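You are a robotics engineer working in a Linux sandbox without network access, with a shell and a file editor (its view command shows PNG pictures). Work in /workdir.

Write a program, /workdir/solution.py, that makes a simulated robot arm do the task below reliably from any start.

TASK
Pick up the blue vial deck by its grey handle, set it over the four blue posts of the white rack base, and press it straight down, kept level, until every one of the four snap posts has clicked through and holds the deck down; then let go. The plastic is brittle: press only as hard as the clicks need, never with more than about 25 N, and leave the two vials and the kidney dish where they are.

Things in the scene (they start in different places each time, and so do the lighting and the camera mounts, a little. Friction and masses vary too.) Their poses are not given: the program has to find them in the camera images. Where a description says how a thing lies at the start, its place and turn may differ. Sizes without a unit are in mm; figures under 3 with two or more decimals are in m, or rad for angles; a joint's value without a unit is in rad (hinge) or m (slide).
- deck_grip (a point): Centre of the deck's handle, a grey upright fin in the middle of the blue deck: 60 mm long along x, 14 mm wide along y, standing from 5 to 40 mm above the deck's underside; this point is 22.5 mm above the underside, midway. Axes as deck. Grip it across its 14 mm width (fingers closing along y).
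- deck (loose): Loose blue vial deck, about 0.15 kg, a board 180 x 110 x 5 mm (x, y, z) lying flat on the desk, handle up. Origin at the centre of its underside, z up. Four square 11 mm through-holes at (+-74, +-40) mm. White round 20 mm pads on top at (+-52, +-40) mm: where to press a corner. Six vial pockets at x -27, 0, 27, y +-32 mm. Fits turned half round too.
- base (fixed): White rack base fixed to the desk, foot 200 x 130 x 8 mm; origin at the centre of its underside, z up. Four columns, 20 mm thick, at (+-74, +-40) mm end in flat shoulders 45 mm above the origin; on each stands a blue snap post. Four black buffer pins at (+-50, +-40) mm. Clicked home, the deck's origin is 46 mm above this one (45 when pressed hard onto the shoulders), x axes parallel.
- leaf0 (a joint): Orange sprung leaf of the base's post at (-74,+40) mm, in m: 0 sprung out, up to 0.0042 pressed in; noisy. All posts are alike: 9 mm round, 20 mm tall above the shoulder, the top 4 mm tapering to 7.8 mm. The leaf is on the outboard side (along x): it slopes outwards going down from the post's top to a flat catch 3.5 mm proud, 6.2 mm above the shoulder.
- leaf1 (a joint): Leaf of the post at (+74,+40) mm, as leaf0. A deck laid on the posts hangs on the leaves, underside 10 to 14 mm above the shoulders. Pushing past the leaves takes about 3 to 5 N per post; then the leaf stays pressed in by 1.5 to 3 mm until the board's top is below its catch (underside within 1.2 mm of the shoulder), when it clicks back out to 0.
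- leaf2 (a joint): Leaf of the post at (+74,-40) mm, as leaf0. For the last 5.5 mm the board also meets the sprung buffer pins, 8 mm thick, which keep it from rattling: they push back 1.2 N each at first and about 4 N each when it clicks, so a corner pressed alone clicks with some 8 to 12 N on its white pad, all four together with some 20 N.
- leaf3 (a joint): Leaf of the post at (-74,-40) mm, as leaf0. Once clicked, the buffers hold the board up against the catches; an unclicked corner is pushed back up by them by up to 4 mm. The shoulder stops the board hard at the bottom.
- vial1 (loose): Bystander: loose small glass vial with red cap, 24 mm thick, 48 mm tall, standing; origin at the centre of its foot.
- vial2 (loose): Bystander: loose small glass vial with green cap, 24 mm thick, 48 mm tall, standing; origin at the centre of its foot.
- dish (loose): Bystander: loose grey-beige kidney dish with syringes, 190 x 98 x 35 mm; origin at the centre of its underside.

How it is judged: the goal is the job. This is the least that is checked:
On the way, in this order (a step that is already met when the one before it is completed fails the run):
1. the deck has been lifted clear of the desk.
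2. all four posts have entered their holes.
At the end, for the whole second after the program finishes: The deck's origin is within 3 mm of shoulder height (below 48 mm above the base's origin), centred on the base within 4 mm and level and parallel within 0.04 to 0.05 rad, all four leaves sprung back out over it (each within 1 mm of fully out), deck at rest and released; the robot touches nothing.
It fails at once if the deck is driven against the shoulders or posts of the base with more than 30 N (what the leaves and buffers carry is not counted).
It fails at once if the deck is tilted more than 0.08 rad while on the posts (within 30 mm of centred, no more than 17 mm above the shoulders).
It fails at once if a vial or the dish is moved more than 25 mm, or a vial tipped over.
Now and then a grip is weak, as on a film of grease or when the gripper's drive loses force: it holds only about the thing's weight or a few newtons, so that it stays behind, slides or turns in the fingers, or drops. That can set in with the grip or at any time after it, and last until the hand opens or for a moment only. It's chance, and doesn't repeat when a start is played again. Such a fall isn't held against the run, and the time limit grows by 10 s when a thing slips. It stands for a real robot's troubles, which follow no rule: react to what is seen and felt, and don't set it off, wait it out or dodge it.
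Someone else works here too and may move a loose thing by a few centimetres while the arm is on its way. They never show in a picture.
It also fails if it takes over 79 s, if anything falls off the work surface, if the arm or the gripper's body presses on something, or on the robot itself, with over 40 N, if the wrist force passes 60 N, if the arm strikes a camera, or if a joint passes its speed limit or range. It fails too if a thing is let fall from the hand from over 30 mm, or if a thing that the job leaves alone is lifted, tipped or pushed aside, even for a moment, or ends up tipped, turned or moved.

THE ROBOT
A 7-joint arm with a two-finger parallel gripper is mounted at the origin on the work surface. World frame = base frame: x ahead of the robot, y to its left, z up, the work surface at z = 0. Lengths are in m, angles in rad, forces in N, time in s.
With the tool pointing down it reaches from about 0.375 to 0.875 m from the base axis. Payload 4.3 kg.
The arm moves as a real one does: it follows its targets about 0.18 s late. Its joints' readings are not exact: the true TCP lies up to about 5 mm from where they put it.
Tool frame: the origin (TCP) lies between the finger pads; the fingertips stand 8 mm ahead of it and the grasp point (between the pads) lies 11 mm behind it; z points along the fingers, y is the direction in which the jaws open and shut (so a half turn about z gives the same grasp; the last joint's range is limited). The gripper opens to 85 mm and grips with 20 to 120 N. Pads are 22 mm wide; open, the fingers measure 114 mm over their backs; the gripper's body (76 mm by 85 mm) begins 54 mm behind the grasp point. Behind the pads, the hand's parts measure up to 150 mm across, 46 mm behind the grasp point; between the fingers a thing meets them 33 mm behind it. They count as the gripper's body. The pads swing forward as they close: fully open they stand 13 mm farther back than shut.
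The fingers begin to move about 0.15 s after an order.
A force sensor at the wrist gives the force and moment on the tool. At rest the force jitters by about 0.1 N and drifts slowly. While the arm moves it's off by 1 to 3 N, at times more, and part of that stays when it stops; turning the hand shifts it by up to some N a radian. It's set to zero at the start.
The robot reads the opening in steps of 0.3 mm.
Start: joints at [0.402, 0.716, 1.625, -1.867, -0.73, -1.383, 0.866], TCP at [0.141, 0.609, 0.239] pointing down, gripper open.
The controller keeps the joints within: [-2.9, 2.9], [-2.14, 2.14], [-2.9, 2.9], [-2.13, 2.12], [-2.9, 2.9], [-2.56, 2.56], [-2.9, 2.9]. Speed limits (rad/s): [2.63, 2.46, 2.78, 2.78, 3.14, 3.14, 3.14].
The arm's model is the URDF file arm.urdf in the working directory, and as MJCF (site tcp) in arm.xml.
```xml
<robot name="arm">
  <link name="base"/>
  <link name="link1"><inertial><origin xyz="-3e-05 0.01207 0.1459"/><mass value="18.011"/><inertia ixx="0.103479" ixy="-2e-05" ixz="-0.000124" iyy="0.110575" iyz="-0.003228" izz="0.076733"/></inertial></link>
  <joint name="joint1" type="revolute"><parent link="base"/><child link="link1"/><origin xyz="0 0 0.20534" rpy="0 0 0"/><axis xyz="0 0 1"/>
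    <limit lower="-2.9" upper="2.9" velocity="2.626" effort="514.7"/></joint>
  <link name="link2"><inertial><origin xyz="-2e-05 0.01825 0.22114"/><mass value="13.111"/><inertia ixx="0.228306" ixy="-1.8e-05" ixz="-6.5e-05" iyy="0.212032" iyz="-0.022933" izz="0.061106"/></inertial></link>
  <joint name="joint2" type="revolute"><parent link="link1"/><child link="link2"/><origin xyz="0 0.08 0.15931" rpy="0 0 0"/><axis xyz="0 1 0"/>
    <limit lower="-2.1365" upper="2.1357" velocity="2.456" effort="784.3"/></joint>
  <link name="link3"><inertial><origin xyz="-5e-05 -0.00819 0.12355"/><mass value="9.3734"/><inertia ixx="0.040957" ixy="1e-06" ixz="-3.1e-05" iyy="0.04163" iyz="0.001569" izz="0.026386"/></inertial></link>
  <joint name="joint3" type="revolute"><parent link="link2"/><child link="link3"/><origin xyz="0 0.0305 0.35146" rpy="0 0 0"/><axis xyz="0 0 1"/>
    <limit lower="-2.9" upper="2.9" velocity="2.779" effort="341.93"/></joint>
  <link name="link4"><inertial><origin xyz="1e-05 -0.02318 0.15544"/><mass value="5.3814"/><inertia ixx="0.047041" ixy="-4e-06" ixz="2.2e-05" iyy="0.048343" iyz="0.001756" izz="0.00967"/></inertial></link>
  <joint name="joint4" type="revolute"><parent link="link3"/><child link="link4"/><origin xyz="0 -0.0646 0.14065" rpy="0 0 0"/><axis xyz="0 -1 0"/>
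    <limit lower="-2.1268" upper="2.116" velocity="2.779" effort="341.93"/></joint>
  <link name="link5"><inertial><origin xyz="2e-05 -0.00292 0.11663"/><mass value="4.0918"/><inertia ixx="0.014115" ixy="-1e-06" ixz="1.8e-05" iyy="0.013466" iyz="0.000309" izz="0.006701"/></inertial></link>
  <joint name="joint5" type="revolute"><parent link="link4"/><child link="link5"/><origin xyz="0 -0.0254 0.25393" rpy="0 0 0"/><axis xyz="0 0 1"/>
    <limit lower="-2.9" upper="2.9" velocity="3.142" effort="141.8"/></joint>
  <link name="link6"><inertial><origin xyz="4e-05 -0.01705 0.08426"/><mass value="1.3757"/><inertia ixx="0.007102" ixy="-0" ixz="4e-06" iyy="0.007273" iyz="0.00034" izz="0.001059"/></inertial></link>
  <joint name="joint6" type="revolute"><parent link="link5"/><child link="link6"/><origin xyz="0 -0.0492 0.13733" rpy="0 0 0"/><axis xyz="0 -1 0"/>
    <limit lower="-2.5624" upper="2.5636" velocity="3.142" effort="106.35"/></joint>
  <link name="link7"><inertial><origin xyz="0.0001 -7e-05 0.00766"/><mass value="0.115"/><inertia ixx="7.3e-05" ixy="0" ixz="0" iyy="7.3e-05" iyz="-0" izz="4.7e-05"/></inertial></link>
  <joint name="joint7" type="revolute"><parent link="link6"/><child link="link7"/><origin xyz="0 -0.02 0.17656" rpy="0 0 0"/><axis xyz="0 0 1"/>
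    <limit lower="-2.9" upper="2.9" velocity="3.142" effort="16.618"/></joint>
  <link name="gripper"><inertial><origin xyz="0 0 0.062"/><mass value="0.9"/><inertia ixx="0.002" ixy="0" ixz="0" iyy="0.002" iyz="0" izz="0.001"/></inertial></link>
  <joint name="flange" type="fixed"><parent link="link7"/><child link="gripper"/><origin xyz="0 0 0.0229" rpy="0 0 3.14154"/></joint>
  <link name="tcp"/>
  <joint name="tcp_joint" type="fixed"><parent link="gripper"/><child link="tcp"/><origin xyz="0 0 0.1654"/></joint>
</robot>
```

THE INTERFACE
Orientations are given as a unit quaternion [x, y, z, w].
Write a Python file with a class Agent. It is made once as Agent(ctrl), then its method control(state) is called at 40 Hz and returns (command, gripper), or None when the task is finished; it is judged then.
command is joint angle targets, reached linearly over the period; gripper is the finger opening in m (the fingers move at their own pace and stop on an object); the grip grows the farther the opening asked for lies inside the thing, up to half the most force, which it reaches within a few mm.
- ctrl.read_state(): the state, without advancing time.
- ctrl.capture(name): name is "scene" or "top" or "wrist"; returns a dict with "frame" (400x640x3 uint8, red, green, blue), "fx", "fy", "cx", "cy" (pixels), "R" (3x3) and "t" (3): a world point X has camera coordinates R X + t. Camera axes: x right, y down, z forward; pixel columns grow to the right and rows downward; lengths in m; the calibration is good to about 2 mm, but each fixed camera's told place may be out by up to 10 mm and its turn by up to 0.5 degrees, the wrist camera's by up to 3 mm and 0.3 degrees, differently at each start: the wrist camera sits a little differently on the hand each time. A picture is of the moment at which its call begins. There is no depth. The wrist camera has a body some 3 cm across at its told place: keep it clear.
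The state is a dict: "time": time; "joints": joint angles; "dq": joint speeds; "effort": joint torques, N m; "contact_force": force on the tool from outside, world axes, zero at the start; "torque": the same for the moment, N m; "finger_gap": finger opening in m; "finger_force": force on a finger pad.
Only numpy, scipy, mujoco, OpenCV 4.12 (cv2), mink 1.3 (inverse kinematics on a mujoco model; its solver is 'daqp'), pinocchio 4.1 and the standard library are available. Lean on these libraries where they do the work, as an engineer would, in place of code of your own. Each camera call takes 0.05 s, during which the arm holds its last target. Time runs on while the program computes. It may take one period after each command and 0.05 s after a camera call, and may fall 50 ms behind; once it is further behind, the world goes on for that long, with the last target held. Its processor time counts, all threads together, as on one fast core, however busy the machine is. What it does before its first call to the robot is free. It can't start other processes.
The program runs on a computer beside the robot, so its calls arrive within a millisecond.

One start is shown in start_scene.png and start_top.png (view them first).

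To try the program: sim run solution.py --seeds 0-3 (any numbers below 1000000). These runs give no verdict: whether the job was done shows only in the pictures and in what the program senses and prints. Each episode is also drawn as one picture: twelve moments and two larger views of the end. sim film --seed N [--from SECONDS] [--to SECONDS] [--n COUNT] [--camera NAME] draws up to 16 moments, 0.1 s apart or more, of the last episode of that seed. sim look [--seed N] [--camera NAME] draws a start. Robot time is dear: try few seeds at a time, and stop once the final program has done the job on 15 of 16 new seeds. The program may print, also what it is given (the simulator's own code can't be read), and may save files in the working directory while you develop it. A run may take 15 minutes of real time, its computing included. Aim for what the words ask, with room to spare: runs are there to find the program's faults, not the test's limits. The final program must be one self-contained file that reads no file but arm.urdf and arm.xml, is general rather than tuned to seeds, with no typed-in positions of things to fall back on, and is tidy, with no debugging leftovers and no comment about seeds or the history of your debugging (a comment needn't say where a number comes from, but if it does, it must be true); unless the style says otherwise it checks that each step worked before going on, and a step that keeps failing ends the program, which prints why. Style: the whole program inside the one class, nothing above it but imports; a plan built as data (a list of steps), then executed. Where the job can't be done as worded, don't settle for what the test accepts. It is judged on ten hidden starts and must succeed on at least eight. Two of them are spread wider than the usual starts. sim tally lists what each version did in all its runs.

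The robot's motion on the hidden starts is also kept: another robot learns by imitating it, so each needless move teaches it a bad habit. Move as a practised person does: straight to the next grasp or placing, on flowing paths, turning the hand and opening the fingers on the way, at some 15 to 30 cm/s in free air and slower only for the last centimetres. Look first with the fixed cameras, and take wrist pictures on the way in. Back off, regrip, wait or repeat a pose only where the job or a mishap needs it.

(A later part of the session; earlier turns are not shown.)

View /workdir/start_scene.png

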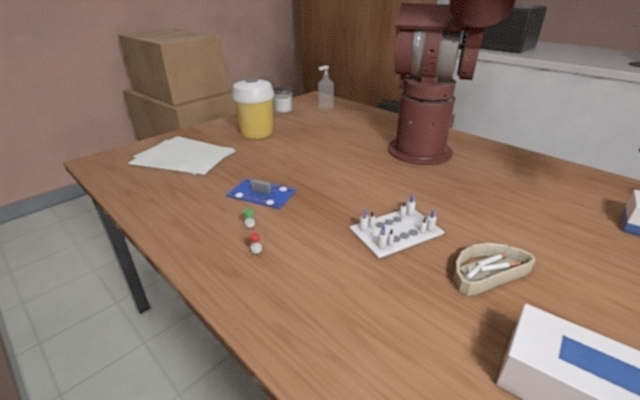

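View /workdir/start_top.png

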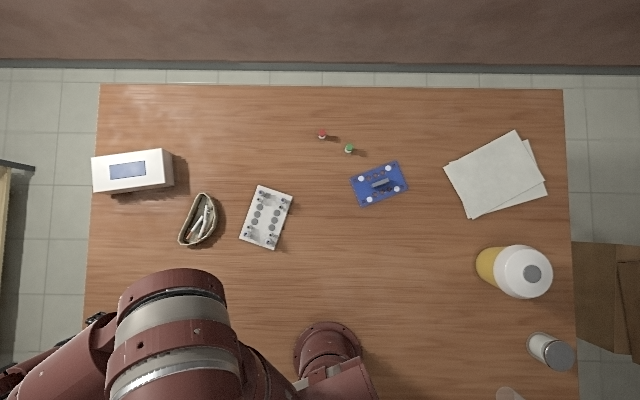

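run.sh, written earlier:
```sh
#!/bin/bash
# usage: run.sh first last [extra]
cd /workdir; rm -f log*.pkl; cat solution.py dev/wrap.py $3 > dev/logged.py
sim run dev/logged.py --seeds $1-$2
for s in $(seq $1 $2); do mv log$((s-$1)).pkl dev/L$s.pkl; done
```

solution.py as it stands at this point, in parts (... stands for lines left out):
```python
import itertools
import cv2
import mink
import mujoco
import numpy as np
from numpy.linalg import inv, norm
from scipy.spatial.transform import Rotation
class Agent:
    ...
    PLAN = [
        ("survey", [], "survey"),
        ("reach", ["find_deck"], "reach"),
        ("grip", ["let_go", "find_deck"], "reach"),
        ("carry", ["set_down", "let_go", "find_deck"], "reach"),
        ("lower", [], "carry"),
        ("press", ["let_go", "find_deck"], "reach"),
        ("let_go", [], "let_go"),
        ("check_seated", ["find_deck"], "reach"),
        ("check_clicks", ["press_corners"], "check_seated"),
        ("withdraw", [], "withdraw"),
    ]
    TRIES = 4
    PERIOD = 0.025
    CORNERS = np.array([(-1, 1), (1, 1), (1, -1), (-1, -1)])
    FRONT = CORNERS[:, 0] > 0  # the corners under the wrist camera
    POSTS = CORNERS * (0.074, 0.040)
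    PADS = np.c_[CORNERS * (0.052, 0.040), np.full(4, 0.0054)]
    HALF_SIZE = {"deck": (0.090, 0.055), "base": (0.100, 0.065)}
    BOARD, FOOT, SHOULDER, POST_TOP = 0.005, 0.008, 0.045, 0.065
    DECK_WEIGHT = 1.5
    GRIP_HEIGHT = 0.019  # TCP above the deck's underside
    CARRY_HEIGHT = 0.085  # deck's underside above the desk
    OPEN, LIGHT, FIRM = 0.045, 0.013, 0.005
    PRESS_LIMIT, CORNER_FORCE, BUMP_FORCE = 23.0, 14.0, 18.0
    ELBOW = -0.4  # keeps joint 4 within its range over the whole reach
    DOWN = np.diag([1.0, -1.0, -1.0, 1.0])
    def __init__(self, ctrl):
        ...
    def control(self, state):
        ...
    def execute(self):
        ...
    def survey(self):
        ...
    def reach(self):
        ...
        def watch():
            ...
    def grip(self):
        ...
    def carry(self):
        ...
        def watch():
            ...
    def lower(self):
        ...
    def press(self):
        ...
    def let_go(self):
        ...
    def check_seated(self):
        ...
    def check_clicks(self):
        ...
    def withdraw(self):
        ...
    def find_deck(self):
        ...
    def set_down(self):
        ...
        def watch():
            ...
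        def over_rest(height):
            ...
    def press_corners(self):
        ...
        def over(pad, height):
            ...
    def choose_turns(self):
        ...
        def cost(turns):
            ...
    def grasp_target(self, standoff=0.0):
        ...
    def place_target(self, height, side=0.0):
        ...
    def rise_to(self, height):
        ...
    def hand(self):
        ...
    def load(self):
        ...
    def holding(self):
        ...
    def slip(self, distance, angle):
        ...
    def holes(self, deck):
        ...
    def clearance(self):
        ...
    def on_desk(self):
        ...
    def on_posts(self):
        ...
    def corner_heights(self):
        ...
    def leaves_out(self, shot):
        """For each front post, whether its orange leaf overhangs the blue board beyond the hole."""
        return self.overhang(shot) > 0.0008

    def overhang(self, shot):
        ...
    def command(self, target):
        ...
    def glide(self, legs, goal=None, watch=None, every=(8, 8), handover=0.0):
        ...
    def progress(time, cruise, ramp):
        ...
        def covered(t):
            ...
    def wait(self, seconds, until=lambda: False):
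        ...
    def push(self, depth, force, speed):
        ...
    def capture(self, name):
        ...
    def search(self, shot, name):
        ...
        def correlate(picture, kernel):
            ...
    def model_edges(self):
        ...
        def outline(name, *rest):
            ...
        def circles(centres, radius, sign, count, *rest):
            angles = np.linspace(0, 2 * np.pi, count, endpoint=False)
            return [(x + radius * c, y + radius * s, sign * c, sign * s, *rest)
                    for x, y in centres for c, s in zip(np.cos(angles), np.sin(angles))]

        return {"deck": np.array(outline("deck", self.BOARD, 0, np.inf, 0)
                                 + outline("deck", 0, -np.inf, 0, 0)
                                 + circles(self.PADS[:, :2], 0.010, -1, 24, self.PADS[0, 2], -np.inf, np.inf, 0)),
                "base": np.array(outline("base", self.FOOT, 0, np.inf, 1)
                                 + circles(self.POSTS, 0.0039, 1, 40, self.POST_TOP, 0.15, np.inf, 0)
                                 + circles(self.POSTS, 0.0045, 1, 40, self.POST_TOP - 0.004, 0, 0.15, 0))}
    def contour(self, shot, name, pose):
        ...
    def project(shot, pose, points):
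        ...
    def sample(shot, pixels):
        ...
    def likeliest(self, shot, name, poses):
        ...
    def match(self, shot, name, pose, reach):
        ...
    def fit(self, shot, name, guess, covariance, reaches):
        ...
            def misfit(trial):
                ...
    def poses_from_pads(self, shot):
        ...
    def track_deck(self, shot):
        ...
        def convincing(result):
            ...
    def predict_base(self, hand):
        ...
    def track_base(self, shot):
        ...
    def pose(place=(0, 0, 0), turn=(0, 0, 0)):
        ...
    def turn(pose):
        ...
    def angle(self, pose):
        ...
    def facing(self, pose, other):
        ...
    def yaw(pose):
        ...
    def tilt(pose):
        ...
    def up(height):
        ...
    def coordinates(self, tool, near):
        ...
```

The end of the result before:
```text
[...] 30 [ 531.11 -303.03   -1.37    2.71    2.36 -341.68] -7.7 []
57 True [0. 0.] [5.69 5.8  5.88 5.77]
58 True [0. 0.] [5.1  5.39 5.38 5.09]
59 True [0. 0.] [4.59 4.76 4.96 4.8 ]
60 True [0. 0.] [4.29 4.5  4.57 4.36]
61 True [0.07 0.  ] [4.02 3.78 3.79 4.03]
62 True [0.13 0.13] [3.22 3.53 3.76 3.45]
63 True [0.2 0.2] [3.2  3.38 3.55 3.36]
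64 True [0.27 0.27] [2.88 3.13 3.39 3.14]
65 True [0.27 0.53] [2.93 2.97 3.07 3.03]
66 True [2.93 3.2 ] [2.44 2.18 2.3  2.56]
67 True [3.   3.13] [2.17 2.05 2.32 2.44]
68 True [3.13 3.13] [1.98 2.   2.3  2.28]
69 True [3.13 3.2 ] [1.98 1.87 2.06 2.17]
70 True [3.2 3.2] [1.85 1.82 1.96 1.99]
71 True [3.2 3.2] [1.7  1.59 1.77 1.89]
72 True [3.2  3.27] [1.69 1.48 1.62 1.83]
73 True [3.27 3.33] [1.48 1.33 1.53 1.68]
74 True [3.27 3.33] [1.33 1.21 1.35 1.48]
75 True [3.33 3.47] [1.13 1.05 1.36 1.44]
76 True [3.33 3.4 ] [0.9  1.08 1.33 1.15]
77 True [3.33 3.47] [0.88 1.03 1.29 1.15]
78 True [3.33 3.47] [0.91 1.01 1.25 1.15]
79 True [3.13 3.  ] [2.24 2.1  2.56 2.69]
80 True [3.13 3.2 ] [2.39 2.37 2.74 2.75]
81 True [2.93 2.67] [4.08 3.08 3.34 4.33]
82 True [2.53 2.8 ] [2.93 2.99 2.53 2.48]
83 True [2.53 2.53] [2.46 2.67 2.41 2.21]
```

```bash
cd /workdir; python3 - <<'E'
s=open('solution.py').read()
s=s.replace('''self.POST_TOP, 0.15, np.inf, 0)
                                 + circles(self.POSTS, 0.0045, 1, 40, self.POST_TOP - 0.004, 0, 0.15, 0))}''','self.POST_TOP, 0, np.inf, 0))}')
s=s.replace("self.overhang(shot) > 0.0008","self.overhang(shot) > 0.0013")
open('solution.py','w').write(s)
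E
grep -n "POST_TOP, 0, np.inf\|> 0.0013" solution.py; dev/run.sh 7 9; python3 dev/L.py 8 4 40 | cut -c1-170 | tail -45
```

View /workdir/a.png

```text
386:        return self.overhang(shot) > 0.0013
551:                                 + circles(self.POSTS, 0.0039, 1, 40, self.POST_TOP, 0, np.inf, 0))}
seed 7: ran (20.93 s, 0.13 s of it while the program computed)
  peaks (forces smoothed over 0.04 s; joint_speed as a share of its limit): {'wrist_N': 16.26, 'joint_speed': 0.28}
  printed:
    Pressed with 16.2 N.
    Corners sprang back by [0.3 0.4 0.6 0.6] mm.
    The deck is clicked home.
    END 18.3 skew -5.8
    TRUTH overhang front [0.6 1.9] rear True [1.9 1.8] holes [-0.52  0.51  0.48] [0.4 0.3 0.6 0.7]
seed 8: ran (15.92 s, 0.14 s of it while the program computed)
  peaks (forces smoothed over 0.04 s; joint_speed as a share of its limit): {'wrist_N': 6.64, 'joint_speed': 0.53}; upsets: ['deck was moved 16 mm at 2.7 s']
  printed:
    7.7 s, lower: the posts were not seen well enough
    10.0 s, lower: the posts were not seen well enough
    12.3 s, lower: the posts were not seen well enough
    14.6 s, lower: the posts were not seen well enough
    Giving up: lower failed 4 times.
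    END 14.6 skew 0.0
seed 9: ran (20.42 s, 0.14 s of it while the program computed)
  peaks (forces smoothed over 0.04 s; joint_speed as a share of its limit): {'wrist_N': 22.71, 'joint_speed': 0.29}; upsets: ['deck was moved 22 mm at 3.4 s']
  printed:
    Pressed with 19.9 N.
    Corners sprang back by [1.2 1.  0.8 1. ] mm.
    The deck is clicked home.
    END 17.8 skew -10.3
    TRUTH overhang front [3.9 3.3] rear True [0.9 0.5] holes [-1.    0.44  2.21] [2.4 2.1 2.  2.4]
seed 7 drawn, picture: /workdir/pics/film_7_7.png
seed 8 drawn, picture: /workdir/pics/film_7_8.png
seed 9 drawn, picture: /workdir/pics/film_7_9.png
3 run
18 7.36 carry [492.53  80.07 105.61] deck [ -0.01  -0.89 -20.11  -6.35   5.1    2.99] base [ 455.13  242.5     2.14   -0.85   -0.28 -231.88] 13.0 61.9
19 7.53 carry [482.78 122.9  105.66] deck [ -0.02  -0.91 -20.14  -5.76   4.69   3.06] base [ 454.73  242.83    1.72   -1.51    1.98 -230.77] 13.0 61.9
20 7.71 carry [470.73 163.87 105.74] deck [ -0.02  -0.93 -20.13  -5.56   4.8    3.05] base [ 454.13  242.9     1.54   -1.62    4.12 -230.19] 13.0 61.9
21 7.88 carry [462.3  202.93 107.22] deck [ -0.02  -0.92 -20.13  -6.03   4.55   3.11] base [ 453.84  242.92    1.51   -1.86    4.45 -230.41] 13.0 61.9
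22 8.06 carry [456.5  230.25 107.42] deck [ -0.02  -0.93 -20.12  -6.51   4.58   3.22] base [ 453.84  242.92    1.51   -1.86    4.45 -230.41] 13.0 61.9
23 8.23 carry [454.73 241.05 106.05] deck [ -0.02  -0.93 -20.09  -6.36   4.77   3.23] base [ 453.84  242.92    1.51   -1.86    4.45 -230.41] 13.0 61.9
24 8.41 carry [453.79 241.19 102.45] deck [ -0.02  -0.92 -20.07  -6.44   4.89   3.26] base [ 453.84  242.92    1.51   -1.86    4.45 -230.41] 13.0 61.9
25 8.71 lower [454.62 243.33  94.43] deck [ -0.01  -0.93 -20.07  -6.5    4.81   3.31] base [ 453.84  242.92    1.51   -1.86    4.45 -230.41] 13.0 61.9
26 9.01 lower [455.43 244.25  91.41] deck [ -0.01  -0.93 -20.05  -6.3    4.98   3.35] base [ 453.84  242.92    1.51   -1.86    4.45 -230.41] 13.0 61.9
27 9.31 lower [455.65 244.51  90.3 ] deck [ -0.01  -0.93 -20.04  -6.29   4.89   3.36] base [ 453.84  242.92    1.51   -1.86    4.45 -230.41] 13.0 61.9
28 9.61 lower [454.79 243.86  89.62] deck [ -0.01  -0.94 -20.04  -6.42   5.01   3.38] base [ 453.84  242.92    1.51   -1.86    4.45 -230.41] 13.0 61.9
29 9.91 lower [454.55 243.76  88.83] deck [  0.01  -0.94 -20.06  -6.85   4.82   3.41] base [ 453.84  242.92    1.51   -1.86    4.45 -230.41] 13.0 61.9
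30 10.21 lower [454.56 243.88  87.96] deck [  0.01  -0.93 -20.04  -6.94   5.01   3.4 ] base [ 453.84  242.92    1.51   -1.86    4.45 -230.41] 13.0 61.9
31 10.51 lower [454.15 243.72  86.97] deck [  0.01  -0.94 -20.04  -6.87   4.97   3.42] base [ 453.84  242.92    1.51   -1.86    4.45 -230.41] 13.0 61.9
32 10.81 lower [454.26 243.84  86.14] deck [  0.01  -0.93 -20.02  -6.61   5.     3.39] base [ 453.84  242.92    1.51   -1.86    4.45 -230.41] 13.0 61.9
33 11.11 lower [454.19 244.19  85.19] deck [  0.01  -0.94 -20.03  -6.51   4.74   3.47] base [ 453.84  242.92    1.51   -1.86    4.45 -230.41] 13.0 61.9
34 11.41 lower [454.16 244.21  84.33] deck [  0.01  -0.93 -20.04  -6.21   4.33   3.5 ] base [ 453.84  242.92    1.51   -1.86    4.45 -230.41] 13.0 61.9
35 11.86 press [453.95 244.35  82.78] deck [  0.04  -0.95 -20.03  -5.31   3.97   3.3 ] base [ 453.84  242.92    1.51   -1.86    4.45 -230.41] 13.0 61.9
36 12.11 press [453.98 244.45  81.17] deck [  0.06  -0.95 -20.04  -4.76   3.41   3.25] base [ 453.84  242.92    1.51   -1.86    4.45 -230.41] 13.0 61.9
37 12.36 press [454.09 244.64  79.67] deck [  0.07  -0.95 -20.04  -4.22   3.13   3.38] base [ 453.84  242.92    1.51   -1.86    4.45 -230.41] 13.0 61.9
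38 12.61 press [454.2  244.74  78.13] deck [  0.11  -0.95 -20.03  -4.03   2.25   3.38] base [ 453.84  242.92    1.51   -1.86    4.45 -230.41] 13.0 62.5
39 12.86 press [453.99 244.73  76.62] deck [  0.13  -0.96 -20.04  -4.38   1.49   3.18] base [ 453.84  242.92    1.51   -1.86    4.45 -230.41] 13.0 63.3
40 13.11 press [454.08 244.82  75.12] deck [  0.13  -0.96 -20.04  -4.65   1.31   3.25] base [ 453.84  242.92    1.51   -1.86    4.45 -230.41] 13.0 63.7
41 13.36 press [454.18 244.7   73.71] deck [  0.15  -0.93 -20.04  -4.12   0.55   3.29] base [ 453.84  242.92    1.51   -1.86    4.45 -230.41] 13.0 63.0
42 13.61 press [453.77 244.45  72.22] deck [  0.11  -0.94 -20.04  -5.23   1.34   3.57] base [ 453.84  242.92    1.51   -1.86    4.45 -230.41] 13.0 62.2
43 13.86 press [453.59 243.61  71.08] deck [  0.09  -0.94 -20.03  -5.66   2.16   3.93] base [ 453.84  242.92    1.51   -1.86    4.45 -230.41] 13.0 63.0
44 14.11 press [453.4  243.35  70.47] deck [  0.08  -0.93 -20.03  -5.78   2.18   4.07] base [ 453.84  242.92    1.51   -1.86    4.45 -230.41] 13.0 63.2
45 14.36 press [453.3  243.26  69.93] deck [  0.07  -0.94 -20.03  -6.12   2.58   4.32] base [ 453.84  242.92    1.51   -1.86    4.45 -230.41] 13.0 63.5
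46 14.61 press [453.29 243.24  69.48] deck [  0.07  -0.93 -20.02  -6.4    2.73   4.46] base [ 453.84  242.92    1.51   -1.86    4.45 -230.41] 13.0 63.7
47 14.86 press [453.31 243.27  69.15] deck [  0.07  -0.93 -20.02  -6.37   2.86   4.43] base [ 453.84  242.92    1.51   -1.86    4.45 -230.41] 13.0 63.7
48 15.11 press [453.38 243.3   68.72] deck [  0.04  -0.94 -20.03  -6.58   3.73   4.47] base [ 453.84  242.92    1.51   -1.86    4.45 -230.41] 13.0 62.3
49 15.36 press [453.4  243.34  68.39] deck [  0.03  -0.96 -20.04  -7.33   3.48   4.56] base [ 453.84  242.92    1.51   -1.86    4.45 -230.41] 13.0 63.4
50 15.61 press [453.45 243.38  68.19] deck [  0.01  -0.98 -20.05  -7.91   3.61   4.62] base [ 453.84  242.92    1.51   -1.86    4.45 -230.41] 13.0 63.9
51 15.86 press [453.55 243.53  67.9 ] deck [  0.01  -0.99 -20.05  -8.48   3.55   4.49] base [ 453.84  242.92    1.51   -1.86    4.45 -230.41] 13.0 64.1
52 16.11 press [453.48 243.93  67.54] deck [ -0.03  -1.02 -20.04  -7.98   5.3    4.12] base [ 453.84  242.92    1.51   -1.86    4.45 -230.41] 13.0 63.5
53 16.36 press [453.42 244.02  67.25] deck [ -0.05  -1.03 -20.03  -7.87   5.89   3.99] base [ 453.84  242.92    1.51   -1.86    4.45 -230.41] 13.0 63.5
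54 16.61 press [453.78 244.12  66.98] deck [ -0.05  -1.03 -20.03  -8.     5.5    4.1 ] base [ 453.84  242.92    1.51   -1.86    4.45 -230.41] 13.0 63.8
55 16.86 press [454.19 244.3   66.79] deck [ -0.06  -1.04 -20.01  -7.69   5.76   4.07] base [ 453.84  242.92    1.51   -1.86    4.45 -230.41] 13.0 64.1
56 16.93 press [454.28 244.3   66.71] deck [ -0.07  -1.03 -19.99  -7.59   5.98   4.04] base [ 453.84  242.92    1.51   -1.86    4.45 -230.41] 13.0 64.2
57 17.01 let_go [454.32 244.33  66.65] deck [ 454.01  243.47   46.69   -1.12    7.71 -229.48] base [ 453.84  242.92    1.51   -1.86    4.45 -230.41] 13.0 64.2
58 17.31 check_seated [454.85 244.49  66.49] deck [ 454.01  243.42   47.26   -3.18    7.47 -229.48] base [ 453.84  242.92    1.51   -1.86    4.45 -230.41] 26.3 0.0
59 17.38 check_seated [454.85 244.4   66.35] deck [ 454.02  243.44   47.24   -4.38    7.86 -229.34] base [ 453.84  242.92    1.51   -1.86    4.45 -230.41] 37.4 0.0
60 17.46 check_clicks [454.41 244.08  66.13] deck [ 454.05  243.45   47.18   -4.69    6.1  -229.87] base [ 453.84  242.92    1.51   -1.86    4.45 -230.41] 44.9 0.0
62 18.28  [454.56 243.05 121.59] deck [ 453.66  243.58   46.99   -5.56    5.04 -229.55] base [ 453.84  242.92    1.51   -1.86    4.45 -230.41] 44.9 0.0
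63 19.58  [309.17 278.53 127.09] deck [ 453.58  242.2    45.88    7.73   -8.9  2910.51] base [ 453.84  242.92    1.51   -1.86    4.45 -230.41] 44.9 0.0
cat: 'log2_*.pkl': No such file or directory
```

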